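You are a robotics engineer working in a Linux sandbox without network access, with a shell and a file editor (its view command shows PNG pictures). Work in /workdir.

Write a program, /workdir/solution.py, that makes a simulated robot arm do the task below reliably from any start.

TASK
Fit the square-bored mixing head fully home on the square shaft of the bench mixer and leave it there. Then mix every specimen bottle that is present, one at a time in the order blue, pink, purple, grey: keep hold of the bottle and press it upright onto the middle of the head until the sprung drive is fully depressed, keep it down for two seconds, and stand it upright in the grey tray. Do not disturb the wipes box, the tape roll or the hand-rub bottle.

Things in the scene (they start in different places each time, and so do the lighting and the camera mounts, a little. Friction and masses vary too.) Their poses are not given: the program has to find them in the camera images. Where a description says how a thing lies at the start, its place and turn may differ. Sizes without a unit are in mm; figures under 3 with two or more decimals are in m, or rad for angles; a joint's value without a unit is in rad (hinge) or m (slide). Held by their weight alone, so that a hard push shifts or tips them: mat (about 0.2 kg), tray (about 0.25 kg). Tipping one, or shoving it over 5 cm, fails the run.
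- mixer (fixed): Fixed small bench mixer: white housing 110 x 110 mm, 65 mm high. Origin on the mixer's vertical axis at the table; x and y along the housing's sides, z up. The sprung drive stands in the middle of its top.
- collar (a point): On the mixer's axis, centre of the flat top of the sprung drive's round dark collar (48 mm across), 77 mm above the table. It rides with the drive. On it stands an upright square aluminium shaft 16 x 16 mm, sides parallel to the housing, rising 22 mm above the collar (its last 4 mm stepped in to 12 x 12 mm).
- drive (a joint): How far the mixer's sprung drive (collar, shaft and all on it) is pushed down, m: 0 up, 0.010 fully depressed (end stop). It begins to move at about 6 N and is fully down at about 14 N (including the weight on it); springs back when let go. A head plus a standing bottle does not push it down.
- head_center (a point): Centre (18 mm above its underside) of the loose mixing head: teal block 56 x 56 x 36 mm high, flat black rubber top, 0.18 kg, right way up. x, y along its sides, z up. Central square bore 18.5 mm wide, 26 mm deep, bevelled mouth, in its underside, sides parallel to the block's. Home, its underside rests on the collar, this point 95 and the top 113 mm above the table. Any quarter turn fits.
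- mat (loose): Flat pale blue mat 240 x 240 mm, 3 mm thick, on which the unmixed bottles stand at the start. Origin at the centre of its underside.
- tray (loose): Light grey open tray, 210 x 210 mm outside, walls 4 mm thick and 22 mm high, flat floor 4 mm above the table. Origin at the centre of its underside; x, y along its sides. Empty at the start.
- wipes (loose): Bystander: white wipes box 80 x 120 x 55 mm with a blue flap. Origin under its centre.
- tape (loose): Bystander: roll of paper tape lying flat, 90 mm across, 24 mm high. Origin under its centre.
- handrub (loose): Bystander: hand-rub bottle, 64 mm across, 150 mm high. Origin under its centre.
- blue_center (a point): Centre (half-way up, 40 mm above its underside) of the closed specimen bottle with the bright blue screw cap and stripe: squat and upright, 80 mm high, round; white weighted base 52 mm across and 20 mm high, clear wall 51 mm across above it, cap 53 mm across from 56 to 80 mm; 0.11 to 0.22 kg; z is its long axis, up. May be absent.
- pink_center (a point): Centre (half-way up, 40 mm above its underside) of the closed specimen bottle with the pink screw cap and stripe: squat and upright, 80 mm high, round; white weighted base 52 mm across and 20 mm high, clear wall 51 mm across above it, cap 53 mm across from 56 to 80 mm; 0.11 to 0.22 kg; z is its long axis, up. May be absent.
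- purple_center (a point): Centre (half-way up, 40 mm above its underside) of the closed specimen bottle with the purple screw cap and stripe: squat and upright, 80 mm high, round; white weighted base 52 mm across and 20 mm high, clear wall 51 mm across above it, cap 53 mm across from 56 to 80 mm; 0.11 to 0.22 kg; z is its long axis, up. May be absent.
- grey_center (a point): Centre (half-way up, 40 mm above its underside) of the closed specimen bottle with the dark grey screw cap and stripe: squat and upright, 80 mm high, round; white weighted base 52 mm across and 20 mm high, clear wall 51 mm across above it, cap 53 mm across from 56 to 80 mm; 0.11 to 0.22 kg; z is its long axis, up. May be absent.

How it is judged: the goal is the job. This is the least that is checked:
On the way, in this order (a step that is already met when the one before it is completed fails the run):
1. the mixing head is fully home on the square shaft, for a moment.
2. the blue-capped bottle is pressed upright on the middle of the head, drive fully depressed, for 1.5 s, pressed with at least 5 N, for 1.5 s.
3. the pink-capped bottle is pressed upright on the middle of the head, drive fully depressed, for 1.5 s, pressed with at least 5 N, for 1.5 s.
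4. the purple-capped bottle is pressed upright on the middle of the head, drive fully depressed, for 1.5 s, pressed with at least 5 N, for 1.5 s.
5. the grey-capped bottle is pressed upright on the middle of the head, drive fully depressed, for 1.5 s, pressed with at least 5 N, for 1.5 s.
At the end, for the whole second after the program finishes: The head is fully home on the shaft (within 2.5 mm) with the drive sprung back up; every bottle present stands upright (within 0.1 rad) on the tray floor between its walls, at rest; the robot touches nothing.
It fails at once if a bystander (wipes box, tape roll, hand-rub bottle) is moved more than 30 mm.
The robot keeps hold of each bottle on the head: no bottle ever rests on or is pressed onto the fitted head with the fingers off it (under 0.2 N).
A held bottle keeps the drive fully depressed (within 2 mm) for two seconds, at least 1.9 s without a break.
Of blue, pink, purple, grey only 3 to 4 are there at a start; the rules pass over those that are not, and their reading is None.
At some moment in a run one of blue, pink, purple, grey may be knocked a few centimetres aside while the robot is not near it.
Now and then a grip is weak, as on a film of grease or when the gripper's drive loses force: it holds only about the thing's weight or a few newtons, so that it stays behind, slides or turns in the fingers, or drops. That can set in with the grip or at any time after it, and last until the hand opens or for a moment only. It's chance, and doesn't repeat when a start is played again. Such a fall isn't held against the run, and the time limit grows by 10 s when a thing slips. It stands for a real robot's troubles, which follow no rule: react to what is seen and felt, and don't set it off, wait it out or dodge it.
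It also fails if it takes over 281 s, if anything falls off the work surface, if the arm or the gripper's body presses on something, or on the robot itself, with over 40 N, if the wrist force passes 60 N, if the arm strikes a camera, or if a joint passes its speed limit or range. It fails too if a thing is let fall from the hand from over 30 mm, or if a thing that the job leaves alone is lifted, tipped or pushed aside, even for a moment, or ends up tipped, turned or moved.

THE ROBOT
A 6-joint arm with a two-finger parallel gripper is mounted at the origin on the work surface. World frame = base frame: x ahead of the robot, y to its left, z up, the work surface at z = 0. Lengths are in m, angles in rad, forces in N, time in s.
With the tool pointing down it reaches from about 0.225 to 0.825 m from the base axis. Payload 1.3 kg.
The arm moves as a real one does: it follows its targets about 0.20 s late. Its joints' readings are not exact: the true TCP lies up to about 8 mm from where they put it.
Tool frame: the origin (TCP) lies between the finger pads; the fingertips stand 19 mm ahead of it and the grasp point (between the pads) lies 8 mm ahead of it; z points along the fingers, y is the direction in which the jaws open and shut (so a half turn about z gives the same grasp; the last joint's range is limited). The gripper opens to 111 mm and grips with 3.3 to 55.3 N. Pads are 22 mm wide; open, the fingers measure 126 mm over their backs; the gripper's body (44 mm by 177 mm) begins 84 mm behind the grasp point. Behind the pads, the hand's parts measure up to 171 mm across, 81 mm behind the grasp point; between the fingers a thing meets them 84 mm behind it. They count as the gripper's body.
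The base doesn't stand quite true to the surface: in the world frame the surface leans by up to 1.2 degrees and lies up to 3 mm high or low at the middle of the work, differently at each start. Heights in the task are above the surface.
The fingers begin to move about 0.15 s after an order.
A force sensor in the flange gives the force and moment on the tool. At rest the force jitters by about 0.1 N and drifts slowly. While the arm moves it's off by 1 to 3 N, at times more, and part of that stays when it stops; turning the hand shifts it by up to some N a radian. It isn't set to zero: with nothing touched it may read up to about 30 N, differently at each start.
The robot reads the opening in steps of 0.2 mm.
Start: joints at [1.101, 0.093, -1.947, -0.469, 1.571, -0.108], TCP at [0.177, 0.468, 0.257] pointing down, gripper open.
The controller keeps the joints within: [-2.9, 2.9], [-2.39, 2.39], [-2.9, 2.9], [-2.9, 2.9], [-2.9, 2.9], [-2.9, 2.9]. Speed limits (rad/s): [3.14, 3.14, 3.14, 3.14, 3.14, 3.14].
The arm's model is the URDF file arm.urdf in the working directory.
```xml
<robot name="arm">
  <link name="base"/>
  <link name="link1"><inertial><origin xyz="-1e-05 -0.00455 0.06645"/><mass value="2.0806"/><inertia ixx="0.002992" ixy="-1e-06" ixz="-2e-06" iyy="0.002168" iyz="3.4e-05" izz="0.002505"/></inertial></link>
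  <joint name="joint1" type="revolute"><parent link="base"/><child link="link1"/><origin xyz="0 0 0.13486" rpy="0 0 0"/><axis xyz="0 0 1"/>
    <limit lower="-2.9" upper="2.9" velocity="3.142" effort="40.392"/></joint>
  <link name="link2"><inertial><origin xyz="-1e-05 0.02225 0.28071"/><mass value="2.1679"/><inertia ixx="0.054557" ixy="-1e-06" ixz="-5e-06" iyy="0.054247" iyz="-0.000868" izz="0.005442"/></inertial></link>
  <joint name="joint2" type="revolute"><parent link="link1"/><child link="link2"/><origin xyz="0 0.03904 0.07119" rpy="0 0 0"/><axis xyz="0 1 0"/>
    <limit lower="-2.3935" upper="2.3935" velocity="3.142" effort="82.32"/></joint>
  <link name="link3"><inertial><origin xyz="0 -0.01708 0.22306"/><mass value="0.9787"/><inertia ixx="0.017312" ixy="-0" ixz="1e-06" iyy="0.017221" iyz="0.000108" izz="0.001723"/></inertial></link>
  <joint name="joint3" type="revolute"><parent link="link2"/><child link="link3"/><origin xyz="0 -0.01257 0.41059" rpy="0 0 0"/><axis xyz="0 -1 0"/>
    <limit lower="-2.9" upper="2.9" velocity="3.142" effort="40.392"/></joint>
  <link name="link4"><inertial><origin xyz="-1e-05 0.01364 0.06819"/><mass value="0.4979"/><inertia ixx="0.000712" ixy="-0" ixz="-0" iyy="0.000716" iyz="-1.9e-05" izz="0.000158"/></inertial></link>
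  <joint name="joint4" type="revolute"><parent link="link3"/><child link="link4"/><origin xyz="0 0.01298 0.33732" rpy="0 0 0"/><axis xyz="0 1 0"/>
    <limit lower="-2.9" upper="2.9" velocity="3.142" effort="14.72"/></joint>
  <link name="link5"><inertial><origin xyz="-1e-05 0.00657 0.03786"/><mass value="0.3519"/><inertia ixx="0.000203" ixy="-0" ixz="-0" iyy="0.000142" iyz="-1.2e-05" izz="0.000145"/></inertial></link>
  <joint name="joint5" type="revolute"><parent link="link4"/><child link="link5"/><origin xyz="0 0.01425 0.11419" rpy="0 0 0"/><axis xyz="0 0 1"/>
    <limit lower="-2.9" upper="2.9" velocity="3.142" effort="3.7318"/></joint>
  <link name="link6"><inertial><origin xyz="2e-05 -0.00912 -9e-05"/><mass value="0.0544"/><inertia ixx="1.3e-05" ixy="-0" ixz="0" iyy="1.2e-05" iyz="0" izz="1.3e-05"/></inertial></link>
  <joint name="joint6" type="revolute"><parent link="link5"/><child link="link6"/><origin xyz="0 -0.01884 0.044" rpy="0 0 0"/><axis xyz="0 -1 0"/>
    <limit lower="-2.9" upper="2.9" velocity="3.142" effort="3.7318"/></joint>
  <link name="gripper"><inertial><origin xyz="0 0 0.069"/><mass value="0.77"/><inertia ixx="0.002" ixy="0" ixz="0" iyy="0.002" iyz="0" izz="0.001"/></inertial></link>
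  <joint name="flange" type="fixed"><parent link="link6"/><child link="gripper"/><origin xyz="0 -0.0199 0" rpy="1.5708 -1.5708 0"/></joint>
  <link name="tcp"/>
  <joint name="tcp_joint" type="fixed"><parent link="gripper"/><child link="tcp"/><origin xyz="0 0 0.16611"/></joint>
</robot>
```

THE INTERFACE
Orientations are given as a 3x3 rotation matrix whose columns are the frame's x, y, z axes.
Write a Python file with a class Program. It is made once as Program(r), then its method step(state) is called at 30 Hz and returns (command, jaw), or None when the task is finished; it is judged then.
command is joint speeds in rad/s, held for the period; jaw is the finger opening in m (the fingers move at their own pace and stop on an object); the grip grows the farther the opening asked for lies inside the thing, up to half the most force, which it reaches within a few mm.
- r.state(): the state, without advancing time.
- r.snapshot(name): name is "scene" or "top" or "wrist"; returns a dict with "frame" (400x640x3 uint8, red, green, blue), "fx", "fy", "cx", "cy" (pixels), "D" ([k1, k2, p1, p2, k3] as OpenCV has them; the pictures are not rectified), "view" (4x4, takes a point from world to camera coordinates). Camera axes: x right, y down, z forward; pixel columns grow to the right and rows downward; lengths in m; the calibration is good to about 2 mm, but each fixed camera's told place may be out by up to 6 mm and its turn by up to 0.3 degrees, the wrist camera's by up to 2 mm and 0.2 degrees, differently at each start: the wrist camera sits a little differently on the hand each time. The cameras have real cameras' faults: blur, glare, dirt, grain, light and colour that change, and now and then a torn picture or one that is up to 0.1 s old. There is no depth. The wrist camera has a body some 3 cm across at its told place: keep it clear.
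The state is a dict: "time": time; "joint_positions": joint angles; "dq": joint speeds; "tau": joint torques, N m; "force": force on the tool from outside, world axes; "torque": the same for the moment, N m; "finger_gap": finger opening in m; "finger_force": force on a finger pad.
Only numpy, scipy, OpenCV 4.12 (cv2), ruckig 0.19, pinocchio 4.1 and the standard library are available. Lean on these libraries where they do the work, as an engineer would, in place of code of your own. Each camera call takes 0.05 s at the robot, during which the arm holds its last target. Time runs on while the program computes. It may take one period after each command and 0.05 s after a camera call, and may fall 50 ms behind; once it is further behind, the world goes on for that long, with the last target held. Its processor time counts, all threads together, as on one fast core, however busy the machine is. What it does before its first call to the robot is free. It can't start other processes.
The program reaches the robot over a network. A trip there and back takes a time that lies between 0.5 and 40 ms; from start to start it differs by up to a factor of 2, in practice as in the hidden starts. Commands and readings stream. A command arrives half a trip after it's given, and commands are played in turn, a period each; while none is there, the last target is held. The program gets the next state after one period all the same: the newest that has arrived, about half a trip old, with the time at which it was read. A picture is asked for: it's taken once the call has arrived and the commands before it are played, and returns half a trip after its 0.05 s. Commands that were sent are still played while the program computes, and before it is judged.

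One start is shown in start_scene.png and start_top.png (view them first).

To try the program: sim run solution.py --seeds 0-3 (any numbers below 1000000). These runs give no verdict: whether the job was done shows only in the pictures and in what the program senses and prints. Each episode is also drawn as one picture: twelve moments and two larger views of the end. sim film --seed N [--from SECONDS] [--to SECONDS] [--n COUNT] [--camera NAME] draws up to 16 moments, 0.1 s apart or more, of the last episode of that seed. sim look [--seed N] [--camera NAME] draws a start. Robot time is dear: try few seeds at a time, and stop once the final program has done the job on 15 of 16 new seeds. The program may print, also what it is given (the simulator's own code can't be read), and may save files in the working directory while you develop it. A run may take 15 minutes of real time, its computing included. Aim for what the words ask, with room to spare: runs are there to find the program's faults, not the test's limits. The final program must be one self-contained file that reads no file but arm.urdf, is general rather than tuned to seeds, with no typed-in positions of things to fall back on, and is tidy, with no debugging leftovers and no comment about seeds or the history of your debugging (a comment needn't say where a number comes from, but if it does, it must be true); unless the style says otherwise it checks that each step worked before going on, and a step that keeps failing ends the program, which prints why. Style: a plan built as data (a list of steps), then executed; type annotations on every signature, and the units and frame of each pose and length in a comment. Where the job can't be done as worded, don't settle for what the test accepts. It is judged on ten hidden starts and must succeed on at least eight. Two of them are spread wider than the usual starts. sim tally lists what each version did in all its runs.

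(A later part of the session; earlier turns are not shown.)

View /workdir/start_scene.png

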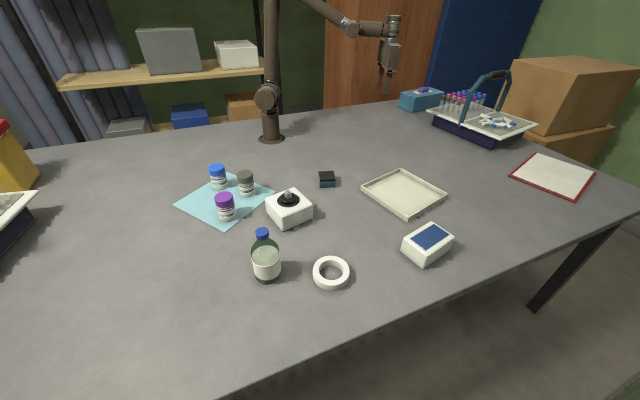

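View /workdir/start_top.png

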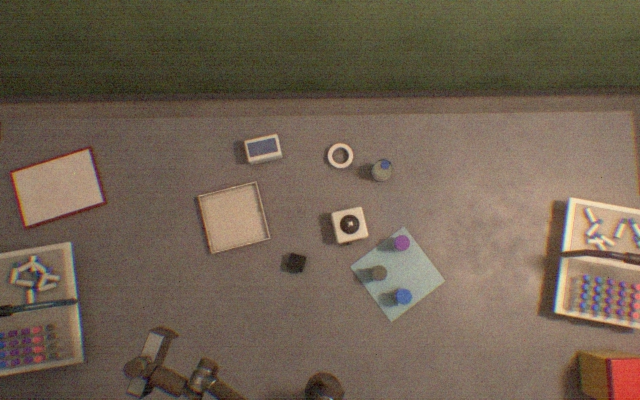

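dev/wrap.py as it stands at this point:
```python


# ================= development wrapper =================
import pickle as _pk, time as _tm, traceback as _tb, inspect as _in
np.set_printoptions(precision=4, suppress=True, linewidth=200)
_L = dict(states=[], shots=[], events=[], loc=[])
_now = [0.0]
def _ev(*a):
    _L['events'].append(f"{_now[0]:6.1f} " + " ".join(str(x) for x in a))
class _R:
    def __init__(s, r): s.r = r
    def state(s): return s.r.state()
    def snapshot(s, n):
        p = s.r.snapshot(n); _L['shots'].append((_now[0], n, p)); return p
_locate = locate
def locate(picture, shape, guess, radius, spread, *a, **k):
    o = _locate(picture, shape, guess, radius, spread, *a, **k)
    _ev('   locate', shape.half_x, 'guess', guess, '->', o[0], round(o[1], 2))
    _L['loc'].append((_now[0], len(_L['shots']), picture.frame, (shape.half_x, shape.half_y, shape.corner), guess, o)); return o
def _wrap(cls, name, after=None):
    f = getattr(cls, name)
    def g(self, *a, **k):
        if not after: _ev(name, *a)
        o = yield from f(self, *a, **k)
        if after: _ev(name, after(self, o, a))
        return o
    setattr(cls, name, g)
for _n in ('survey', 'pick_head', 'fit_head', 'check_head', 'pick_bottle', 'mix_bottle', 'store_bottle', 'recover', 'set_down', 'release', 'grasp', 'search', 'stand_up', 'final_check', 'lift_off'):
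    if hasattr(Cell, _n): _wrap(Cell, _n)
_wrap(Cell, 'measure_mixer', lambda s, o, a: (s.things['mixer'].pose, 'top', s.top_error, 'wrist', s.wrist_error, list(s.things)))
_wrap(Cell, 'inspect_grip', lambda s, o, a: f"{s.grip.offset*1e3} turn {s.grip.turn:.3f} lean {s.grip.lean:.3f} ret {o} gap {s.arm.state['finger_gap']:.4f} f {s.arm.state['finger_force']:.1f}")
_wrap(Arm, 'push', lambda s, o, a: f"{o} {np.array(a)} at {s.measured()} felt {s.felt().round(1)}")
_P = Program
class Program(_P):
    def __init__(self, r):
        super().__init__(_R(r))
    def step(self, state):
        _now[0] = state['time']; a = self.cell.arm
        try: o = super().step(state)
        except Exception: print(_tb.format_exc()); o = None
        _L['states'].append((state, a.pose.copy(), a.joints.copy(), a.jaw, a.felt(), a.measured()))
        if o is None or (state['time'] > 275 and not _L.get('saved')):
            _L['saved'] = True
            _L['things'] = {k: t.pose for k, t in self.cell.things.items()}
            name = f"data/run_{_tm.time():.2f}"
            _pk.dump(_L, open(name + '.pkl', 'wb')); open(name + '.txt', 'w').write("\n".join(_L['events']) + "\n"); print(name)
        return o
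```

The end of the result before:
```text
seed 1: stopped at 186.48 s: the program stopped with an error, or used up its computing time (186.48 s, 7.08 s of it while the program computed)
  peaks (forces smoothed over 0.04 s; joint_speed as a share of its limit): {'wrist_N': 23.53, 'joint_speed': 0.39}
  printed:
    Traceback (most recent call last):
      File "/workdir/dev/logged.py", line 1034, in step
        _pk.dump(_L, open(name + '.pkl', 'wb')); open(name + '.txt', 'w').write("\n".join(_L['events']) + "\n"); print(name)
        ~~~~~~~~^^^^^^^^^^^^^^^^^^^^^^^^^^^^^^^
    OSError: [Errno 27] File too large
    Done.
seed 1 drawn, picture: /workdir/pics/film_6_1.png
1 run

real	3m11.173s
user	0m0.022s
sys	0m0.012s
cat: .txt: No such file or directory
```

```bash
cd /workdir; ls -la data | tail -5; wc -l solution.py
```

View /workdir/pics/film_6_1.png

```text
-rw-r--r-- 1 agent agent  9220201 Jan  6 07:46 p0_1799221572.32.pkl
-rw-r--r-- 1 agent agent  9220201 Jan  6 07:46 p0_1799221572.80.pkl
-rw-r--r-- 1 agent agent 22729077 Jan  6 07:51 p1_1799221863.89.pkl
-rw-r--r-- 1 agent agent 22724721 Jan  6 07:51 p1_1799221864.74.pkl
-rw-r--r-- 1 agent agent 67108864 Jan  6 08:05 run_1799222705.08.pkl
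988 solution.py
```

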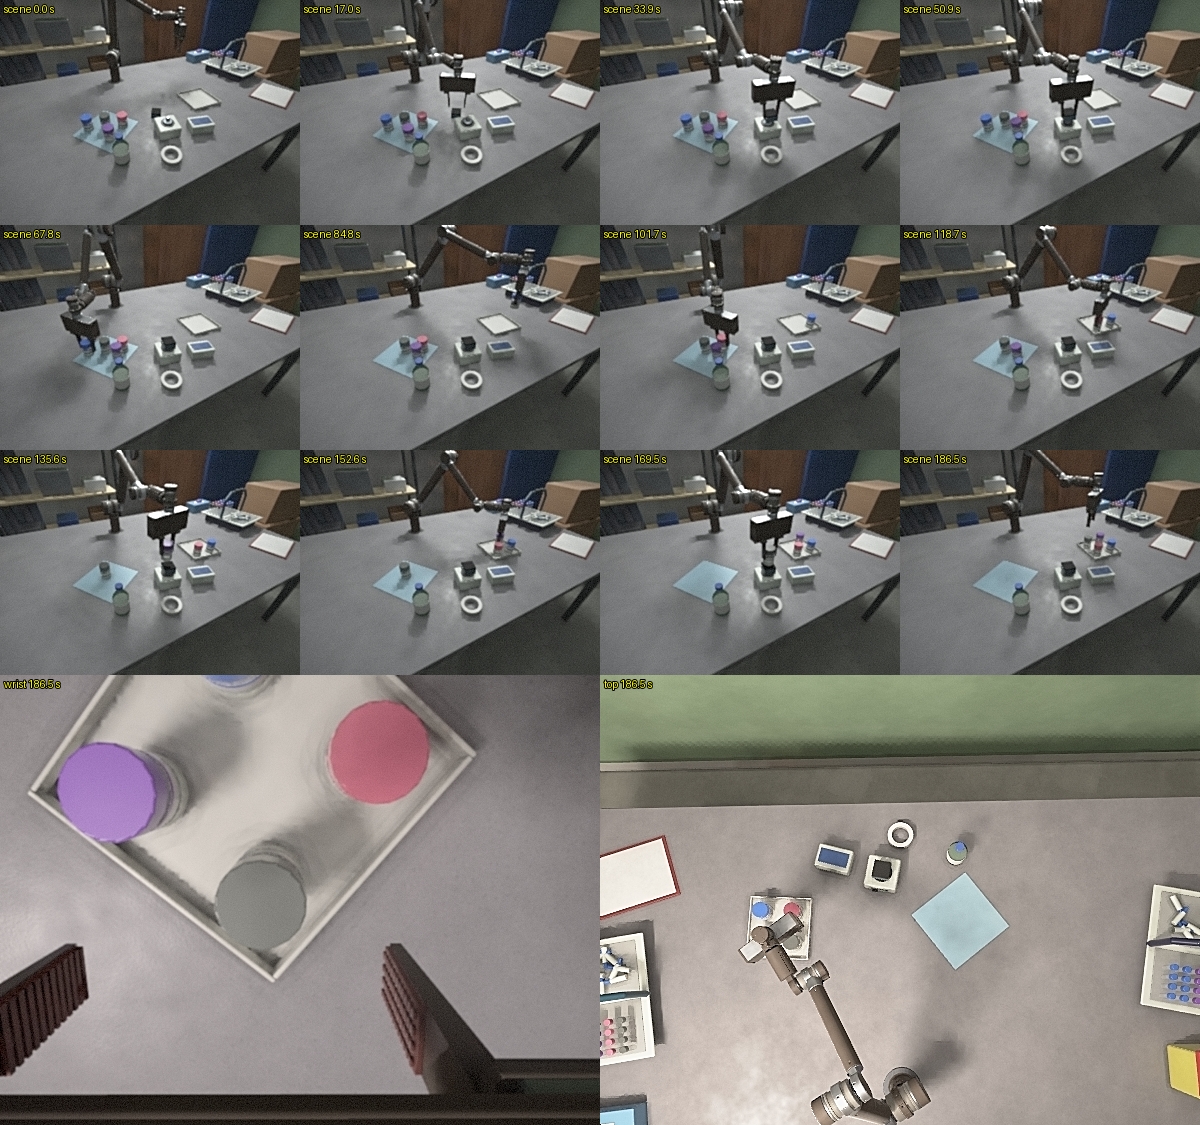

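```bash
cd /workdir; python3 - <<'E'
s=open('dev/wrap.py').read()
s=s.replace("""            _pk.dump(_L, open(name + '.pkl', 'wb')); open""","""            shots = _L['shots']
            for i in range(0, len(shots), 60): _pk.dump(shots[i:i + 60], open(f'{name}.s{i // 60:02d}', 'wb'))
            _pk.dump(dict(_L, shots=None), open(name + '.pkl', 'wb')); open""")
open('dev/wrap.py','w').write(s)
import pickle,numpy as np
np.set_printoptions(precision=1,suppress=True,linewidth=200)
u=pickle._Unpickler(open('data/run_1799222705.08.pkl','rb'))
try: u.load()
except Exception as e: print(repr(e))
top=u.metastack[1]; states=top[1]; shots=[x for x in (u.metastack[2] if len(u.metastack)>2 else []) if isinstance(x,tuple) and len(x)==3]
print(len(states),len(shots))
pickle.dump((states,shots),open('data/salv.pkl','wb'))
for st,pose,j,jaw,felt,meas in states[::6]:
    if 20<st['time']<84: print(f"{st['time']:.1f}",pose[:3]*1e3,meas[:3]*1e3,f"{meas[3]-pose[3]:.3f} {meas[4]:.3f}",felt,f"{st['finger_gap']*1e3:.1f} {st['finger_force']:.1f}")
E
df -h /workdir | tail -1
```

```text
EOFError()
5047 82
20.1 [571.   70.   35.3] [570.8  69.9  35.1] 0.002 -0.002 [-0.6 -1.2 -0.1] 55.7 27.6
20.3 [571.   70.   35.3] [570.8  69.9  35.1] 0.002 -0.002 [ 0.  0. -0.] 55.7 27.6
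20.8 [571.  70.  42.] [570.8  69.9  35.1] 0.002 -0.002 [-0.1 -0.4  0.2] 55.7 27.6
21.0 [571.   70.   50.2] [568.9  69.9  35.4] -0.003 0.007 [ 1.6  0.4 -0.7] 55.7 27.6
21.2 [571.   70.   50.3] [568.1  70.   43.7] -0.002 0.007 [ 1.1  0.5 -1.9] 55.7 27.6
21.4 [571.   70.   50.3] [568.4  70.1  47.3] -0.000 0.005 [ 0.4  0.5 -2. ] 55.7 27.6
21.6 [571.   70.   50.3] [570.   70.6  49.3] 0.001 0.001 [ 0.9  0.6 -1.4] 55.7 27.6
21.8 [571.   70.   50.3] [570.6  70.7  49.9] 0.001 0.000 [-0.2 -0.   0.1] 55.7 27.6
22.2 [571.   70.   58.6] [570.8  70.7  50.2] 0.002 0.000 [ 0.2 -0.1 -0.2] 55.7 27.6
22.4 [571.   70.   90.9] [570.2  70.7  57.2] 0.002 0.002 [ 0.3 -0.4 -0.9] 55.7 27.6
22.6 [571.   70.  129.4] [570.9  70.7  84.8] 0.002 0.001 [-0.  -0.6  0.1] 55.7 27.6
22.8 [571.   70.  149.1] [571.6  70.8 121.4] 0.002 -0.002 [0.3 0.7 0.4] 55.7 27.6
23.0 [571.2  70.  150.6] [571.5  70.8 144.8] 0.001 -0.003 [-0.3  0.1 -0.1] 55.7 27.6
23.2 [583.3  69.3 150.6] [571.   70.8 149. ] -0.028 0.001 [ 0.4 -0.4 -1.1] 55.7 27.6
23.4 [622.3  66.3 150.6] [582.9  71.5 155.7] -0.097 -0.008 [-0.8 -0.2  0.1] 55.7 27.6
23.6 [672.2  61.1 150.6] [615.1  73.9 155.3] -0.134 -0.004 [-1.6 -0.3 -0.8] 55.7 27.6
23.8 [703.7  57.1 150.6] [661.4  69.5 155.5] -0.099 -0.005 [-0.5 -1.3 -0.5] 55.7 27.6
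24.0 [709.9  56.2 150.6] [695.3  63.8 155.2] -0.030 -0.006 [ 0.2  0.7 -0.7] 55.7 27.6
24.2 [709.9  56.2 148.6] [707.4  59.  153.8] -0.003 -0.004 [-0.5 -0.8  0.3] 55.7 27.6
24.4 [709.9  56.2 147.5] [709.1  56.5 149.7] -0.000 0.001 [-0.9 -0.3 -0.2] 55.7 27.6
24.6 [709.9  56.2 147.5] [709.   56.4 147.1] 0.000 0.004 [ 0.1 -0.4 -0.1] 55.7 27.6
25.1 [709.9  56.2 147.3] [709.7  56.3 147.2] 0.000 0.001 [ 0.1 -0.1  0.3] 55.7 27.6
25.3 [710.1  56.6 139.7] [710.   56.3 147. ] 0.000 -0.000 [-0.  -0.   0.3] 55.7 27.6
25.5 [710.2  56.9 132.8] [712.2  56.3 143.4] 0.000 -0.005 [-0.3 -0.3 -0.8] 55.7 27.6
25.7 [710.2  56.9 132.7] [711.7  56.3 135.8] 0.000 -0.003 [ 0.2 -0.8 -0.3] 55.7 27.6
25.9 [710.2  56.9 132.7] [710.8  57.3 133.6] 0.002 -0.001 [-0.4  0.1 -0.1] 55.7 27.6
26.1 [710.2  56.9 132.3] [710.5  57.6 133.1] 0.002 -0.001 [-0.2 -0.3 -0.1] 55.7 27.6
26.3 [710.2  56.9 129.9] [710.5  57.6 133. ] 0.001 -0.002 [-0.3  0.2  0.6] 55.7 27.6
26.5 [710.2  56.9 127.5] [710.8  57.7 132.4] -0.007 -0.003 [-3.3  0.2  4.5] 55.7 27.6
26.7 [710.1  56.9 125.1] [710.7  57.7 130.5] -0.002 -0.002 [-1.8  0.1  6.8] 55.7 27.6
26.9 [710.1  56.9 122.7] [710.6  57.7 129. ] -0.001 -0.001 [0.2 0.4 7.4] 55.7 27.6
27.1 [710.1  56.9 120.3] [710.6  57.7 127.7] -0.001 -0.001 [ 0.2 -0.1  8.5] 55.7 27.6
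27.3 [710.1  56.9 117.9] [710.6  57.7 126.2] -0.001 -0.001 [-0.3  0.5  9.4] 55.7 27.6
27.5 [710.1  56.9 115.8] [710.6  57.7 124.6] -0.001 -0.001 [-0.9  0.5 10.9] 55.7 27.6
27.7 [710.1  56.9 114.2] [710.6  57.7 123.4] -0.001 -0.001 [-1.3  0.7 12.6] 55.7 27.6
27.9 [710.1  56.9 112.9] [710.6  57.7 122.7] -0.001 -0.001 [-1.1  1.4 12.7] 55.7 27.6
28.1 [710.1  56.9 112. ] [710.7  57.7 122.6] -0.001 -0.001 [-2.2  0.8 15.1] 55.7 27.6
28.3 [710.   56.9 111.6] [710.7  57.7 122.6] -0.001 -0.002 [-2.2  1.  15.6] 55.7 27.6
28.5 [710.7  57.7 122.8] [710.7  57.7 122.6] -0.001 -0.002 [-1.4 -0.4  0.3] 55.7 27.6
28.7 [710.7  57.7 128. ] [710.8  57.7 122.5] -0.001 -0.003 [-3.5 -0.1 -0. ] 55.7 27.6
28.9 [710.7  57.7 131.6] [710.7  57.7 123. ] -0.001 -0.000 [-0.1 -0.1 -4.3] 55.7 27.6
29.1 [710.7  57.7 131.6] [710.7  57.7 125.5] -0.001 0.001 [ 1.5  0.4 -6. ] 55.7 27.6
29.3 [710.7  57.7 131.6] [710.7  57.7 125.9] -0.000 0.001 [ 1.2  0.  -6.1] 55.7 27.6
29.8 [710.7  57.7 134.4] [710.7  57.7 126. ] -0.000 0.001 [-0.1 -0.1  0. ] 55.7 27.6
30.0 [710.7  57.7 141.4] [710.7  57.7 127.8] -0.000 0.002 [ 1.4 -0.2 -1. ] 55.7 27.6
30.2 [710.7  57.7 141.6] [710.1  57.6 131.9] 0.012 0.006 [ 3.8  0.5 -5.2] 55.7 27.6
30.4 [710.7  57.7 141.6] [707.7  57.6 133.2] 0.006 0.014 [ 2.1  0.1 -7.8] 55.7 27.6
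30.6 [710.7  57.7 141.6] [707.3  58.5 134.9] 0.003 0.014 [  0.7  -0.2 -10.1] 55.7 27.6
30.8 [710.7  57.7 141.6] [709.3  58.7 139.4] 0.003 0.006 [-0.2 -0.6 -9.4] 55.7 27.6
31.0 [710.7  57.7 141.6] [709.7  58.7 140.4] 0.002 0.004 [ 0.5 -0.8 -9.9] 55.7 27.6
31.5 [711.1  58.1 140. ] [710.3  58.7 141. ] 0.002 0.001 [-0.6 -0.1  0.3] 55.7 27.6
31.7 [713.4  60.6 130.6] [711.3  58.7 142. ] 0.001 -0.003 [-0.8  0.2 -0.4] 55.7 27.6
31.9 [714.1  61.4 127.9] [714.1  60.9 139.6] 0.001 -0.010 [-0.5  0.4  1. ] 55.7 27.6
32.1 [714.1  61.4 127.9] [715.1  62.3 132.8] -0.011 -0.007 [-1.1  0.   2.7] 55.7 27.6
32.3 [714.1  61.4 127.9] [715.1  62.4 131.2] -0.005 -0.006 [-2.5 -0.4  6.7] 55.7 27.6
32.5 [714.1  61.4 127.9] [715.1  62.4 130. ] -0.001 -0.005 [-3.3  0.7  8.1] 55.7 27.6
32.7 [714.1  61.4 127.5] [715.1  62.4 129.6] -0.000 -0.004 [-0.1 -0.2  0.3] 55.7 27.6
32.9 [714.1  61.4 125.1] [715.1  62.4 129.3] -0.001 -0.004 [-0.6 -0.3  0.8] 55.7 27.6
33.1 [714.1  61.4 122.7] [715.3  62.4 128.1] -0.001 -0.004 [-2.7 -0.4  1.3] 55.7 27.6
33.3 [713.9  61.4 120.3] [715.6  62.4 126.8] -0.001 -0.004 [-3.5 -0.2  2.7] 55.7 27.6
33.5 [713.8  61.4 117.9] [716.4  62.5 126. ] -0.001 -0.007 [-3.8 -0.1  2.5] 55.7 27.6
33.7 [713.5  61.4 115.5] [716.4  62.5 124.5] -0.001 -0.007 [-4.4 -0.2  3.6] 55.7 27.6
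33.9 [713.3  61.4 113.1] [716.4  62.5 123.1] -0.001 -0.008 [-4.8  0.   4.6] 55.7 27.6
34.1 [713.   61.4 110.7] [716.4  62.5 122.6] -0.001 -0.010 [-6.4 -0.7  8.4] 55.7 27.6
34.3 [712.5  61.4 108.5] [716.4  62.5 122.6] -0.001 -0.011 [-7.3 -0.8 11.2] 55.7 27.6
34.5 [712.   61.4 107. ] [716.4  62.5 122.5] -0.001 -0.012 [-6.8 -0.9 12.6] 55.7 27.6
34.7 [711.7  61.4 105.9] [716.3  62.5 122.5] -0.001 -0.013 [-5.5 -0.6 13.8] 55.7 27.6
34.9 [711.4  61.4 105. ] [716.2  62.5 122.5] -0.001 -0.014 [-4.9 -0.6 14.4] 55.7 27.6
35.1 [711.1  61.4 104.3] [716.2  62.5 122.5] -0.000 -0.015 [-4.8 -0.5 15.2] 55.7 27.6
35.3 [712.2  61.7 108.6] [716.2  62.5 122.5] -0.000 -0.015 [-4.6 -0.2 15.9] 55.7 27.6
35.5 [716.2  62.5 123.1] [716.3  62.5 122.5] -0.001 -0.016 [-2.7 -0.4 -0.2] 55.7 27.6
35.7 [716.2  62.5 128.9] [716.5  62.5 122.7] -0.001 -0.005 [-1.1 -0.1 -9.7] 55.7 27.6
35.9 [716.2  62.5 131.5] [716.6  62.5 123.7] -0.001 0.001 [  0.6   0.3 -11.8] 55.7 27.6
36.1 [716.2  62.5 131.5] [716.6  62.5 125.8] -0.000 0.003 [  1.9   0.2 -13.7] 55.7 27.6
36.3 [716.2  62.5 131.5] [716.6  62.5 126.1] -0.000 0.003 [  1.9   0.5 -13.7] 55.7 27.6
36.8 [716.2  62.5 135.8] [716.6  62.5 126.1] -0.000 0.003 [ 0.3 -0.3 -0.1] 55.7 27.6
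37.0 [716.2  62.5 141.5] [716.6  62.5 128.7] -0.000 0.004 [ 2.2 -0.3 -1.9] 55.7 27.6
37.2 [716.2  62.5 141.5] [716.3  62.6 133.1] -0.000 0.007 [ 6.3  0.3 -7.7] 55.7 27.6
37.4 [716.2  62.5 141.5] [714.6  63.3 134.6] 0.005 0.011 [  6.4   1.1 -10.9] 55.7 27.6
37.6 [716.2  62.5 141.5] [715.   63.7 138.6] 0.003 0.005 [  5.8   0.5 -10.2] 55.7 27.6
37.8 [716.2  62.5 141.5] [715.6  63.5 140.6] 0.002 0.002 [  6.2   0.3 -10.1] 55.7 27.6
38.3 [716.1  62.4 141.3] [715.9  63.4 141.2] 0.002 0.001 [ 0.4  0.2 -0.1] 55.7 27.6
38.5 [714.5  56.9 133.7] [715.9  63.4 141.2] 0.002 0.001 [ 0.6 -0.2 -0.3] 55.7 27.6
38.7 [713.5  53.3 128.8] [717.7  63.1 142.1] 0.007 -0.012 [0.9 0.1 1.1] 55.7 27.6
38.9 [713.5  53.3 128.8] [714.8  60.6 136.8] 0.009 -0.010 [ 0.1 -0.8  0.5] 55.7 27.6
39.1 [713.5  53.3 128.8] [714.6  57.6 133. ] -0.000 -0.005 [-0.2  0.5  3. ] 55.7 27.6
39.3 [713.5  53.3 128.8] [714.6  57.5 132.2] -0.000 -0.005 [-1.9  1.7  5.4] 55.7 27.6
39.5 [713.5  53.3 128.8] [714.6  57.5 131. ] 0.002 -0.004 [-0.7  2.7  6.2] 55.7 27.6
39.7 [713.5  53.3 128. ] [714.5  57.4 130.4] 0.004 -0.004 [0.4 0.7 0.5] 55.7 27.6
39.9 [713.5  53.3 125.6] [714.2  56.1 129.3] 0.003 -0.003 [-0.   0.8  0.4] 55.7 27.6
40.1 [713.5  53.3 123.2] [714.2  56.  127.8] 0.011 -0.003 [0.6 0.3 1.5] 55.7 27.6
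40.3 [713.5  53.3 120.8] [714.3  56.  126.2] 0.011 -0.003 [-0.4  0.9  3. ] 55.7 27.6
40.5 [713.5  53.3 118.4] [714.3  56.  124.8] 0.011 -0.003 [-0.9  1.2  4.2] 55.7 27.6
40.7 [713.5  53.3 116. ] [714.4  56.  123.4] 0.002 -0.003 [-0.3  0.9  5.5] 55.7 27.6
40.9 [713.5  53.3 113.6] [714.4  56.  122. ] 0.002 -0.003 [-0.9  1.5  6.4] 55.7 27.6
41.1 [713.4  53.3 111.3] [714.6  56.  121.8] 0.002 -0.005 [-3.3  1.  10.6] 55.7 27.6
41.3 [713.2  53.3 109.7] [714.7  56.  121.6] 0.002 -0.005 [-3.5  0.9 12.6] 55.7 27.6
41.5 [713.1  53.3 108.2] [714.4  54.7 119.3] 0.006 -0.004 [0.6 0.4 5.4] 55.9 27.6
41.7 [713.1  53.3 105.8] [714.4  54.3 117.8] 0.014 -0.004 [-1.4  0.3  9.5] 55.7 27.6
41.9 [713.   53.3 104.6] [714.7  54.3 117.6] 0.001 -0.007 [-5.1 -0.5 14.5] 55.9 27.6
42.1 [712.7  53.3 104. ] [714.7  54.3 117.5] 0.001 -0.007 [-4.9  0.6 15.5] 55.9 27.6
42.3 [714.7  54.3 117.5] [714.7  54.3 117.5] 0.001 -0.008 [-5.3  0.2 16.1] 55.9 27.6
42.5 [714.7  54.3 120.9] [714.8  54.3 117.5] 0.001 -0.006 [-1.   0.  -1.5] 55.9 27.6
42.7 [714.7  54.3 126.2] [714.8  54.3 117.8] 0.001 -0.001 [ 1.9  0.3 -7.7] 55.7 27.6
42.9 [714.7  54.3 126.5] [714.6  54.3 119.8] 0.010 0.002 [  4.6  -0.3 -11.7] 55.7 27.6
43.1 [714.7  54.3 126.5] [714.5  54.3 120.5] 0.014 0.003 [  5.9   0.  -12.1] 55.7 27.6
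43.6 [714.7  54.3 127.1] [714.5  54.3 120.6] 0.015 0.003 [ 0.3  0.1 -0.3] 55.7 27.6
43.8 [714.7  54.3 135. ] [714.5  54.3 121.2] 0.016 0.004 [ 1.  -0.4 -1.1] 55.7 27.6
44.0 [714.7  54.3 136.5] [713.9  53.7 125.1] 0.016 0.007 [ 1.9 -1.1 -2.8] 55.7 27.6
44.2 [714.7  54.3 136.5] [713.7  53.5 127.3] 0.014 0.008 [ 3.7 -1.4 -4.5] 55.7 27.6
44.6 [714.6  54.4 136.3] [713.7  53.5 127.5] 0.014 0.008 [ 0.2 -0.  -0.6] 55.7 27.6
44.8 [710.3  57.6 129.5] [713.7  53.5 127.5] 0.014 0.008 [ 0.2  0.1 -0.6] 55.7 27.6
45.0 [708.9  58.6 127.3] [713.4  53.5 126.1] 0.010 0.001 [ 0.9 -0.   0.3] 55.7 27.6
45.2 [708.9  58.6 127.3] [713.2  53.5 125.1] 0.008 -0.007 [-0.   0.1  2. ] 55.7 27.6
45.4 [708.9  58.6 126.9] [713.2  53.5 125.2] 0.008 -0.008 [ 0.2 -0.1 -0.1] 55.7 27.6
45.6 [708.9  58.6 124.5] [713.2  53.5 125.1] 0.008 -0.009 [ 0.  -0.  -0.4] 55.7 27.6
45.8 [708.9  58.6 122.1] [713.1  53.5 124.9] 0.008 -0.011 [-0.3 -0.6 -0.2] 55.7 27.6
46.0 [708.9  58.6 119.7] [713.1  53.5 124.6] 0.008 -0.012 [-1.2 -0.1  0.2] 55.7 27.6
46.2 [708.9  58.6 117.3] [713.   53.5 124.3] 0.008 -0.014 [-1.5 -0.3  0. ] 55.7 27.6
46.4 [708.9  58.6 114.9] [713.   53.5 123.7] 0.008 -0.015 [-1.8 -0.1  1.1] 55.7 27.6
46.6 [708.8  58.6 112.5] [713.   53.5 121.9] 0.008 -0.015 [-2.6 -0.6  1.9] 55.7 27.6
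46.8 [708.8  58.6 110.1] [713.   53.5 120.4] 0.008 -0.016 [-2.2 -0.4  3.5] 55.7 27.6
47.0 [708.6  58.6 107.7] [713.   53.5 118.9] 0.008 -0.016 [-3.5 -0.   5. ] 55.7 27.6
47.2 [708.4  58.6 105.3] [713.1  53.5 117.7] 0.008 -0.017 [-5.2 -0.4  6.5] 55.7 27.6
47.4 [708.   58.6 103. ] [713.2  53.5 117.6] 0.008 -0.019 [-7.8 -0.6  9.8] 55.7 27.6
47.6 [707.4  58.6 101.3] [713.2  53.5 117.4] 0.008 -0.022 [-9.3 -0.7 12.4] 55.9 27.6
47.8 [706.9  58.6 100.1] [713.1  53.5 117.3] 0.008 -0.023 [-7.7 -0.3 13.6] 55.7 27.6
48.0 [706.4  58.6  99.2] [713.   53.5 117.3] 0.008 -0.023 [-6.1 -0.3 14.6] 55.7 27.6
48.2 [706.1  58.6  98.5] [713.   53.5 117.3] 0.008 -0.024 [-6.  -0.2 14.9] 55.7 27.6
48.4 [711.6  54.5 113.5] [713.   53.5 117.3] 0.008 -0.024 [-6.8 -0.  15.1] 55.7 27.6
48.6 [713.   53.5 119.7] [713.3  53.5 117.5] 0.010 -0.016 [-1.3 -0.1 -5.7] 55.7 27.6
48.8 [713.   53.5 125.5] [713.4  53.5 118.5] 0.013 -0.005 [  2.3  -0.2 -10.6] 55.7 27.6
49.0 [713.   53.5 126.3] [713.5  53.5 120.7] 0.013 -0.001 [  3.4  -0.6 -11.7] 55.7 27.6
49.2 [713.   53.5 126.3] [713.5  53.5 121.8] 0.013 -0.000 [  4.3  -0.1 -13.1] 55.7 27.6
49.7 [713.   53.5 126.5] [713.5  53.5 121.9] 0.013 0.000 [ 0.1 -0.2 -0.3] 55.7 27.6
49.9 [713.   53.5 133.6] [713.4  53.5 122. ] 0.013 0.000 [ 0.2 -0.4 -0.1] 55.7 27.6
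50.1 [713.   53.5 136.3] [713.4  53.4 126. ] 0.013 0.001 [ 2.1  0.4 -2.9] 55.7 27.6
50.3 [713.   53.5 136.3] [713.4  53.4 128.2] 0.013 0.002 [ 2.8  0.8 -4.9] 55.7 27.6
50.5 [713.   53.5 136.2] [713.3  53.4 128.2] 0.013 0.002 [0.1 0.1 0. ] 55.7 27.6
51.0 [715.2  55.6 130.6] [713.4  53.4 128.2] 0.013 0.003 [ 0.3 -0.  -0.1] 55.7 27.6
51.2 [716.5  56.9 127.1] [713.5  53.3 128.3] 0.012 0.004 [-0.9 -0.2 -1.2] 55.7 27.6
51.4 [716.5  56.9 127.1] [713.8  53.4 125.9] 0.005 0.006 [-6.5  0.   1.7] 55.7 27.6
51.6 [716.5  56.9 127.1] [714.   53.6 125. ] 0.001 0.007 [-10.   -1.4   2.1] 55.9 27.6
51.8 [716.5  56.9 124.7] [714.1  53.6 124.8] 0.001 0.007 [-0.7 -0.5  0.6] 55.9 27.6
52.0 [716.5  56.9 122.3] [714.2  53.6 123.6] 0.001 0.007 [-2.4 -0.7  1.5] 55.9 27.6
52.2 [716.3  56.9 119.9] [714.6  53.5 122.4] 0.001 0.006 [-3.5 -0.8  2.7] 55.9 27.6
52.4 [716.2  56.9 117.5] [715.2  53.4 121.6] 0.001 0.005 [-3.6 -0.9  3.4] 55.9 27.6
52.6 [716.3  56.9 115.1] [715.2  50.9 116.1] -0.004 0.007 [ 3.1 -2.7 -5.5] 55.9 27.6
52.8 [716.4  56.8 112.7] [715.5  52.5 114. ] -0.002 0.003 [ 2.7 -2.7 -6.4] 55.9 27.6
53.0 [716.4  56.7 110.3] [716.2  52.7 112.5] -0.004 0.002 [ 2.5 -2.3 -6.1] 55.9 27.6
53.2 [716.5  56.6 107.9] [716.5  52.8 110.9] -0.003 -0.001 [ 1.5 -4.1 -5.1] 55.9 27.6
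53.4 [716.4  56.3 105.5] [716.7  52.9 109.8] -0.002 -0.003 [-2.5 -6.1 -1.2] 55.9 27.6
53.6 [716.3  55.9 103.1] [716.7  52.9 108. ] -0.002 -0.003 [-3.5 -6.3  0.1] 55.9 27.6
53.8 [716.1  55.5 100.7] [716.8  52.9 106.3] -0.002 -0.004 [-4.4 -6.7  1.9] 55.9 27.6
54.0 [715.8  55.1  98.3] [716.7  52.9 105. ] -0.002 -0.005 [-4.4 -6.4  2.8] 55.9 27.6
54.2 [715.6  54.7  95.9] [716.7  52.9 103.7] -0.001 -0.006 [-4.4 -6.   3.3] 55.9 27.6
54.4 [715.4  54.3  93.5] [716.7  52.9 102.3] -0.001 -0.007 [-4.3 -6.6  5.1] 55.9 27.6
54.6 [715.1  53.9  91.1] [716.7  52.9 101. ] -0.000 -0.008 [-4.5 -7.1  5.7] 55.9 27.6
54.8 [714.9  53.5  88.7] [716.8  52.9 100.5] 0.000 -0.009 [-5.4 -7.   8.4] 55.9 27.6
55.0 [714.5  53.   86.7] [716.9  52.9 100.4] 0.001 -0.011 [-7.  -6.4 11.5] 55.9 27.5
55.2 [714.1  52.7  85.3] [716.8  52.9 100.4] 0.001 -0.012 [-6.  -6.1 12.7] 55.9 27.5
55.4 [713.8  52.3  84.1] [716.8  52.9 100.4] 0.002 -0.013 [-4.7 -6.1 13.6] 55.9 27.5
55.6 [713.5  51.9  83.1] [716.8  52.9 100.3] 0.002 -0.014 [-4.2 -6.1 14.4] 55.9 27.5
55.8 [713.3  51.5  82.3] [716.7  52.9 100.3] 0.002 -0.015 [-4.  -6.1 14.8] 55.9 27.5
56.0 [713.1  51.2  81.8] [716.7  52.9 100.3] 0.003 -0.015 [-3.9 -6.2 15.6] 55.9 27.5
56.2 [716.7  52.9 100.3] [716.8  52.9 100.3] 0.003 -0.017 [-0.9  0.   0.1] 55.7 27.5
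56.4 [716.7  52.9 104.7] [717.   52.9 100.3] 0.003 -0.010 [-1.9 -0.6 -4.5] 55.7 27.6
56.6 [716.7  52.9 109.3] [717.   52.9 101.4] 0.002 -0.005 [  3.2  -0.9 -11.3] 55.7 27.5
56.8 [716.7  52.9 109.3] [717.   52.9 104.5] 0.002 -0.003 [  4.1  -1.  -13.4] 55.7 27.5
57.0 [716.7  52.9 109.3] [717.   52.9 105.1] 0.002 -0.003 [  4.3  -0.6 -13.7] 55.7 27.5
57.5 [716.7  52.9 109.3] [717.   52.9 105.1] 0.002 -0.002 [  4.6  -0.3 -13.8] 55.7 27.5
57.7 [716.7  52.9 109.3] [717.   52.9 105.1] 0.002 -0.002 [  4.6  -0.1 -13.7] 55.7 27.5
57.9 [716.7  52.9 109.3] [714.4  59.8 101.7] 0.006 0.012 [  5.7   4.4 -21.9] 70.5 0.0
58.1 [716.7  52.9 109.3] [713.8  64.  102.9] 0.013 0.011 [  5.7   3.7 -20.9] 77.8 0.0
58.3 [716.7  52.9 110.9] [715.5  58.4 107.1] 0.006 0.005 [ 0.4  1.1 -0.6] 78.0 0.0
58.5 [716.7  52.9 131.3] [715.9  54.5 110. ] 0.001 0.004 [-0.3  0.2 -0.6] 78.0 0.0
58.7 [716.7  52.9 169.7] [716.2  53.3 127.3] 0.000 0.003 [ 1.3 -0.7 -0.7] 78.0 0.0
58.9 [716.7  52.9 197.5] [717.2  53.3 162.4] 0.000 -0.001 [ 0.3  0.5 -0.7] 78.0 0.0
59.1 [716.7  52.9 202.2] [717.6  53.3 192.4] 0.000 -0.004 [-0.1 -0.7 -0.4] 78.0 0.0
59.3 [719.2  48.8 202.2] [716.6  53.1 200.1] 0.000 0.000 [ 0.1  0.3 -0.1] 78.0 0.0
59.5 [720.4  46.8 202.2] [718.2  52.4 203.3] 0.003 -0.001 [ 0.7  0.  -0.1] 103.0 0.0
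59.7 [720.4  46.8 202.2] [719.9  47.9 205.7] 0.001 -0.005 [0.2 1.  0.2] 110.9 0.0
59.9 [720.4  46.8 202.2] [720.4  46.5 206. ] 0.000 -0.006 [ 0.5  0.5 -0.4] 110.9 0.0
60.1 [720.4  46.8 202.2] [720.4  46.8 203.3] 0.001 -0.002 [-0.7  0.1 -0.3] 110.9 0.0
60.3 [720.4  46.8 202.2] [720.3  47.  202.3] 0.001 -0.000 [-0.3 -0.   0.2] 110.9 0.0
60.8 [720.4  46.8 202.2] [720.3  47.  202. ] 0.001 0.000 [-0.5 -0.1  0. ] 110.9 0.0
61.0 [720.4  46.8 202.2] [720.4  47.  202. ] 0.001 0.000 [-0.2  0.   0. ] 110.9 0.0
61.7 [719.9  44.8 202.2] [720.3  47.  202. ] 0.004 0.000 [-0.3 -0.3  0.4] 110.9 0.0
61.9 [713.5  19.  202.2] [720.4  47.  202. ] 0.047 0.000 [ 0.2 -0.3  0.5] 110.9 0.0
62.1 [695.  -39.1 202.2] [714.9  28.4 196.5] 0.115 0.010 [0.7 0.9 0.2] 110.9 0.0
62.3 [ 664.  -110.2  202.2] [699.8 -25.5 199.2] 0.154 0.006 [-0.2  0.7  0.3] 110.9 0.0
62.5 [ 625.6 -175.5  202.2] [672.1 -94.8 199.6] 0.162 0.005 [ 1.3 -0.  -1.9] 110.9 0.0
62.7 [ 581.3 -233.8  202.2] [ 635.  -163.8  200.1] 0.160 0.004 [ 1.4 -1.1 -0.8] 110.9 0.0
62.9 [ 541.  -276.2  202.2] [ 589.8 -228.7  200.5] 0.130 0.002 [ 1.2 -1.4 -0.9] 110.9 0.0
63.1 [ 520.6 -294.8  202.2] [ 548.6 -273.5  200.9] 0.071 0.000 [ 0.5 -1.4  0.3] 110.9 0.0
63.3 [ 518.  -297.   202.2] [ 524.4 -294.7  201.2] 0.015 0.000 [ 1.4 -2.4  0.2] 110.9 0.0
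63.5 [ 518.  -297.   202.2] [ 519.  -296.9  201.7] 0.003 0.000 [ 1.2 -1.8 -0.4] 110.9 0.0
63.7 [ 518.  -297.   202.1] [ 518.5 -296.4  201.9] 0.002 0.000 [ 0.  -0.1  0.2] 110.9 0.0
64.1 [ 517.6 -297.   193.8] [ 518.4 -296.2  201.9] 0.002 -0.000 [ 0.4  0.2 -0.2] 109.2 0.0
64.3 [ 516.4 -297.2  164.5] [ 518.8 -296.5  199.7] 0.003 -0.010 [-0.9 -0.1  1.3] 80.9 0.0
64.5 [ 515.3 -297.3  138.7] [ 517.2 -296.7  173.8] 0.003 -0.006 [-0.5  0.4  0.7] 75.1 0.0
64.7 [ 515.1 -297.3  134.2] [ 515.7 -296.7  147.9] 0.001 -0.003 [0.2 0.3 0. ] 74.9 0.0
64.9 [ 515.1 -297.3  129.3] [ 515.5 -296.9  137.4] 0.001 -0.002 [-0.   0.5  0.9] 74.9 0.0
65.1 [ 515.1 -297.3  117.8] [ 515.7 -296.9  130.8] 0.001 -0.002 [-0.1 -0.   0.6] 74.9 0.0
65.3 [ 515.1 -297.3  116.6] [ 515.1 -296.6  120. ] 0.001 0.001 [-0.4 -0.2 -0.1] 74.9 0.0
65.5 [ 515.1 -297.3  116.6] [ 515.4 -296.7  117. ] 0.001 0.000 [-0.7  0.4  0.1] 74.9 0.0
65.7 [ 515.1 -297.3  116.4] [ 515.4 -296.7  116.6] 0.001 0.000 [0.  0.2 0.1] 74.9 0.0
65.9 [ 515.1 -297.3  110. ] [ 515.5 -296.8  116.2] 0.001 -0.000 [-0.6 -0.7  0.4] 74.9 0.0
66.1 [ 515.1 -297.3  102. ] [ 515.3 -296.7  110.9] 0.001 0.000 [ 0.4 -0.9  0.1] 74.9 0.0
66.3 [ 515.1 -297.3   94. ] [ 515.3 -296.7  103.2] 0.001 0.001 [ 0.1 -0.3 -0.1] 74.9 0.0
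66.5 [ 515.1 -297.3   86. ] [ 515.3 -296.7   95.3] 0.001 0.001 [ 0.5 -0.6 -0. ] 74.9 0.0
66.7 [ 515.1 -297.3   78. ] [ 515.3 -296.7   87.4] 0.002 0.000 [ 0.8 -0.2 -0.3] 74.9 0.0
66.9 [ 515.1 -297.3   70. ] [ 515.3 -296.7   79.4] 0.002 0.000 [-0.2 -0.7 -0.4] 74.9 0.0
67.1 [ 515.1 -297.3   62.5] [ 515.3 -296.7   71.4] 0.002 0.000 [ 0.1 -0.5  0.6] 74.9 0.0
67.3 [ 515.1 -297.3   61.6] [ 515.2 -296.6   64. ] 0.002 0.001 [ 0.3 -1.   0.3] 74.9 0.0
67.5 [ 515.1 -297.3   61.6] [ 515.3 -296.7   61.9] 0.002 0.000 [ 0.5 -1.1 -0.7] 74.9 0.0
67.7 [ 515.1 -297.3   61.6] [ 515.4 -296.7   61.6] 0.002 0.000 [ 0.1 -0.8 -0.4] 74.9 0.0
67.9 [ 515.1 -297.3   61.6] [ 515.3 -296.7   61.5] 0.002 0.000 [ 0.2 -0.6 -0.3] 69.6 0.0
68.1 [ 515.1 -297.3   61.6] [ 515.1 -297.    61.5] 0.002 -0.000 [ 0.5 -0.5 -0. ] 51.7 27.6
68.3 [ 515.1 -297.3   61.6] [ 515.1 -297.    61.5] 0.001 -0.000 [ 0.4 -0.3  0.4] 51.7 27.6
68.5 [ 515.1 -297.3   61.6] [ 515.1 -297.    61.5] 0.001 -0.000 [ 0.6 -0.4  0.1] 51.7 27.6
68.9 [ 515.1 -297.3   64.6] [ 515.1 -297.    61.5] 0.002 -0.000 [-0.5 -0.7 -0.2] 51.7 27.7
69.1 [ 515.1 -297.3   75.2] [ 515.  -296.8   61.4] 0.002 0.001 [ 0.5 -1.3  0.9] 51.7 27.6
69.3 [ 515.1 -297.3   76.6] [ 512.2 -294.6   65.9] 0.001 0.012 [-0.2 -0.4 -2.3] 51.7 27.7
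69.5 [ 515.1 -297.3   76.6] [ 513.5 -295.5   72.8] 0.001 0.006 [-0.3 -0.5 -2.5] 51.7 27.7
69.7 [ 515.1 -297.3   76.6] [ 514.6 -296.3   75.4] 0.001 0.002 [-0.4 -0.4 -2.4] 51.7 27.7
69.9 [ 515.1 -297.3   76.6] [ 515.1 -296.5   76.1] 0.001 0.001 [-0.5 -0.2 -2.8] 51.7 27.7
70.3 [ 515.1 -297.3   79.7] [ 515.3 -296.7   76.4] 0.001 0.000 [ 0.4 -0.   0.2] 51.7 27.6
70.5 [ 515.1 -297.3  104.4] [ 514.8 -296.4   79.1] 0.001 0.002 [ 0.6  0.3 -0.6] 51.7 27.7
70.7 [ 515.1 -297.3  143.9] [ 515.1 -296.6   99.9] 0.001 0.002 [ 0.6 -0.1 -0. ] 51.7 27.7
70.9 [ 515.1 -297.3  181.4] [ 515.6 -296.9  136.1] 0.001 -0.000 [ 0.8  0.4 -0.8] 51.7 27.7
71.1 [ 515.1 -297.3  198. ] [ 515.9 -297.1  173.4] 0.001 -0.002 [ 0.4 -0.4  1.2] 51.7 27.7
71.3 [ 515.2 -297.2  198.8] [ 515.7 -296.9  194.2] 0.001 -0.003 [-0.5  0.9  0.1] 51.7 27.7
71.5 [ 524.9 -288.4  198.8] [ 515.2 -296.6  197.3] -0.027 0.001 [ 0.3  1.1 -0.4] 51.7 27.7
71.7 [ 555.3 -258.   198.8] [ 522.5 -291.3  202. ] -0.097 -0.005 [0.4 1.  0.3] 51.7 27.7
71.9 [ 598.9 -205.5  198.8] [ 549.7 -264.2  202.3] -0.156 -0.005 [-0.   1.7  1. ] 51.7 27.6
72.1 [ 638.9 -143.9  198.8] [ 590.5 -216.9  202.5] -0.174 -0.005 [-0.   1.   0.4] 51.7 27.6
72.3 [672.4 -75.9 198.8] [ 631.  -157.4  202.4] -0.176 -0.005 [-0.5  2.2 -0.3] 51.7 27.6
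72.5 [697.1  -6.6 198.8] [665.8 -90.7 202.4] -0.168 -0.005 [-2.8  1.1 -0.3] 51.7 27.6
72.7 [708.8  38.5 198.8] [692.1 -20.6 202.2] -0.114 -0.004 [-1.7  1.7 -0.4] 51.7 27.6
72.9 [711.5  51.4 198.8] [705.4  38.1 202.1] -0.033 -0.003 [-2.   4.1  0.5] 51.7 27.6
73.1 [711.6  51.5 198.8] [710.   52.2 199.9] -0.002 -0.000 [-2.2  1.7 -0.2] 51.7 27.6
73.3 [711.6  51.5 198.8] [711.2  51.3 199. ] -0.000 -0.000 [-2.3  2.  -0.3] 51.7 27.6
73.7 [711.7  51.5 197.2] [711.5  51.2 198.6] 0.000 0.000 [ 0.2  0.  -0.3] 51.7 27.7
73.9 [712.6  51.3 187.7] [711.5  52.1 197.3] 0.001 0.002 [ 0.1 -0.   0.5] 51.7 27.7
74.1 [713.3  51.2 180.7] [714.8  52.2 193. ] 0.002 -0.007 [ 0.4 -0.   0.3] 51.7 27.6
74.3 [713.3  51.2 180.6] [713.5  52.2 182.7] 0.002 0.000 [0.5 0.4 0.1] 51.7 27.7
74.5 [713.3  51.2 180.6] [713.4  52.3 181.1] 0.002 -0.000 [ 0.1  0.1 -0.1] 51.7 27.6
74.7 [713.3  51.2 180.2] [713.2  52.3 180.7] 0.002 0.000 [-0.1 -0.2  0.3] 51.7 27.7
74.9 [713.3  51.2 177.8] [713.2  52.3 180.2] 0.002 0.000 [0.4 0.3 1.1] 51.7 27.6
75.1 [713.3  51.2 175.4] [712.9  52.3 178. ] 0.002 0.002 [0.7 0.5 0.1] 51.7 27.7
75.3 [713.3  51.2 173. ] [712.9  52.3 175.6] 0.002 0.002 [0.7 0.3 0.5] 51.7 27.7
75.5 [713.3  51.2 170.6] [713.   52.3 173.2] 0.002 0.001 [ 0.2 -0.   1.2] 51.7 27.7
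75.7 [713.3  51.2 168.2] [712.8  52.3 170.9] 0.002 0.002 [0.5 0.4 0.9] 51.7 27.6
75.9 [713.3  51.2 165.8] [713.   52.3 169. ] 0.002 0.001 [ 0.6 -0.3  1.9] 51.7 27.7
76.1 [713.3  51.2 163.4] [713.4  52.3 167.9] 0.002 -0.001 [-1.7 -0.4  3.8] 51.7 27.6
76.3 [713.3  51.2 161. ] [713.3  52.3 165.9] 0.002 -0.000 [-1.  -0.6  5.2] 51.7 27.6
76.5 [713.3  51.2 158.6] [713.2  52.1 163.8] 0.001 0.002 [ 0.4 -0.3  7.3] 51.7 27.6
76.7 [713.3  51.2 156.2] [713.2  52.1 162.2] 0.001 0.002 [ 1.1 -0.2  8.2] 51.7 27.6
76.9 [713.3  51.2 153.8] [713.2  52.1 160.9] 0.001 0.003 [ 0.4 -0.2  9.9] 51.7 27.6
77.1 [713.3  51.2 151.4] [713.2  52.1 159.5] 0.001 0.003 [-0.6  0.  10.8] 51.7 27.6
77.3 [713.3  51.2 149.1] [713.4  52.1 158.7] 0.001 0.002 [-0.8  0.2 12.7] 51.7 27.6
77.5 [713.2  51.2 147.5] [713.6  52.1 158.6] 0.001 0.000 [-2.9  0.2 15.9] 51.7 27.6
77.7 [713.1  51.2 146.7] [713.6  52.1 158.6] 0.001 -0.000 [-3.2 -0.3 17.2] 51.7 27.6
77.9 [712.9  51.2 145.9] [713.6  52.1 158.6] 0.001 -0.000 [-2.8 -0.1 17.2] 51.7 27.6
78.1 [712.8  51.2 145.3] [713.6  52.1 158.6] 0.001 -0.001 [-2.6 -0.  17.6] 51.7 27.6
78.3 [712.8  51.2 144.8] [713.5  52.1 158.6] 0.001 -0.001 [-2.3 -0.2 18. ] 51.7 27.6
78.5 [712.7  51.2 144.5] [713.5  52.1 158.6] 0.001 -0.001 [-2.1 -0.4 18.7] 51.7 27.6
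78.7 [712.7  51.2 144.3] [713.5  52.1 158.6] 0.001 -0.001 [-2.  -0.4 18.9] 51.7 27.6
78.9 [712.6  51.2 144.1] [713.5  52.1 158.6] 0.001 -0.001 [-2.3 -0.6 19.2] 51.7 27.6
79.1 [712.6  51.2 144. ] [713.5  52.1 158.6] 0.001 -0.002 [-1.8 -0.1 19.2] 51.7 27.6
79.3 [712.5  51.2 143.9] [713.5  52.1 158.6] 0.001 -0.002 [-1.9 -0.2 19.1] 51.7 27.6
79.5 [712.5  51.2 143.8] [713.5  52.1 158.6] 0.001 -0.002 [-2.1 -0.  19.6] 51.7 27.6
79.7 [712.4  51.2 143.8] [713.5  52.1 158.6] 0.001 -0.002 [-2.1 -0.2 19.5] 51.7 27.6
79.9 [712.4  51.2 143.9] [713.5  52.1 158.6] 0.001 -0.002 [-2.4 -0.1 19.8] 51.7 27.6
80.1 [713.5  52.1 158.8] [713.6  52.1 158.6] 0.001 -0.003 [ 0.   0.  -0.5] 51.7 27.6
80.3 [713.5  52.1 165.2] [714.1  52.2 158.6] 0.001 -0.004 [-2.   0.2 -2.3] 51.7 27.6
80.5 [713.5  52.1 173.2] [713.3  52.2 158.8] 0.001 0.003 [ 1.7  0.4 -9.3] 51.7 27.6
80.7 [713.5  52.1 181.2] [713.   52.2 163.4] 0.000 0.007 [  3.3   0.2 -12.9] 51.7 27.6
80.9 [713.5  52.1 183.6] [711.1  52.  169.2] -0.013 0.016 [  3.8   1.3 -18.3] 51.7 27.7
81.1 [713.5  52.1 183.6] [711.   51.5 175.3] -0.006 0.013 [  2.9  -0.1 -19.9] 51.7 27.7
81.3 [713.5  52.1 183.6] [712.6  51.8 181.2] -0.002 0.004 [  2.5  -0.4 -19.7] 51.7 27.7
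81.5 [713.5  52.1 183.6] [713.1  52.6 182.7] 0.000 0.002 [  2.2   0.8 -19.7] 51.7 27.7
82.4 [713.5  52.1 185.2] [713.3  52.9 183.3] 0.001 0.001 [-0.2  0.1 -0.1] 51.7 27.7
82.6 [713.5  52.1 195.9] [713.3  52.9 184.8] 0.001 0.001 [-1.  -0.7 -0.2] 51.7 27.6
82.8 [713.5  52.1 198.6] [713.7  52.9 193.9] 0.001 -0.001 [ 0.5  0.1 -0.1] 51.7 27.7
83.0 [713.5  62.5 198.6] [713.5  52.9 197.8] -0.018 -0.000 [ 0.1 -0.4 -1. ] 51.7 27.7
83.2 [711.8 105.3 198.6] [713.9  53.8 199. ] -0.089 -0.002 [-0.1 -0.9 -1.2] 51.7 27.7
83.4 [703.  177.7 198.6] [712.4  96.  203.8] -0.150 -0.007 [ 0.2 -0.4 -1. ] 51.7 27.6
83.6 [685.1 255.3 198.6] [705.5 163.  206.3] -0.173 -0.011 [-1.1 -1.2  0.2] 51.7 27.6
83.8 [658.6 331.1 198.6] [689.4 239.7 206.4] -0.175 -0.011 [0.8 0.3 0.1] 51.7 27.6
84.0 [625.4 401.  198.6] [664.6 315.9 206.4] -0.169 -0.010 [-1.4  0.3  1.3] 51.7 27.6
/dev/vda        252G  2.7G   79G   4% /
```

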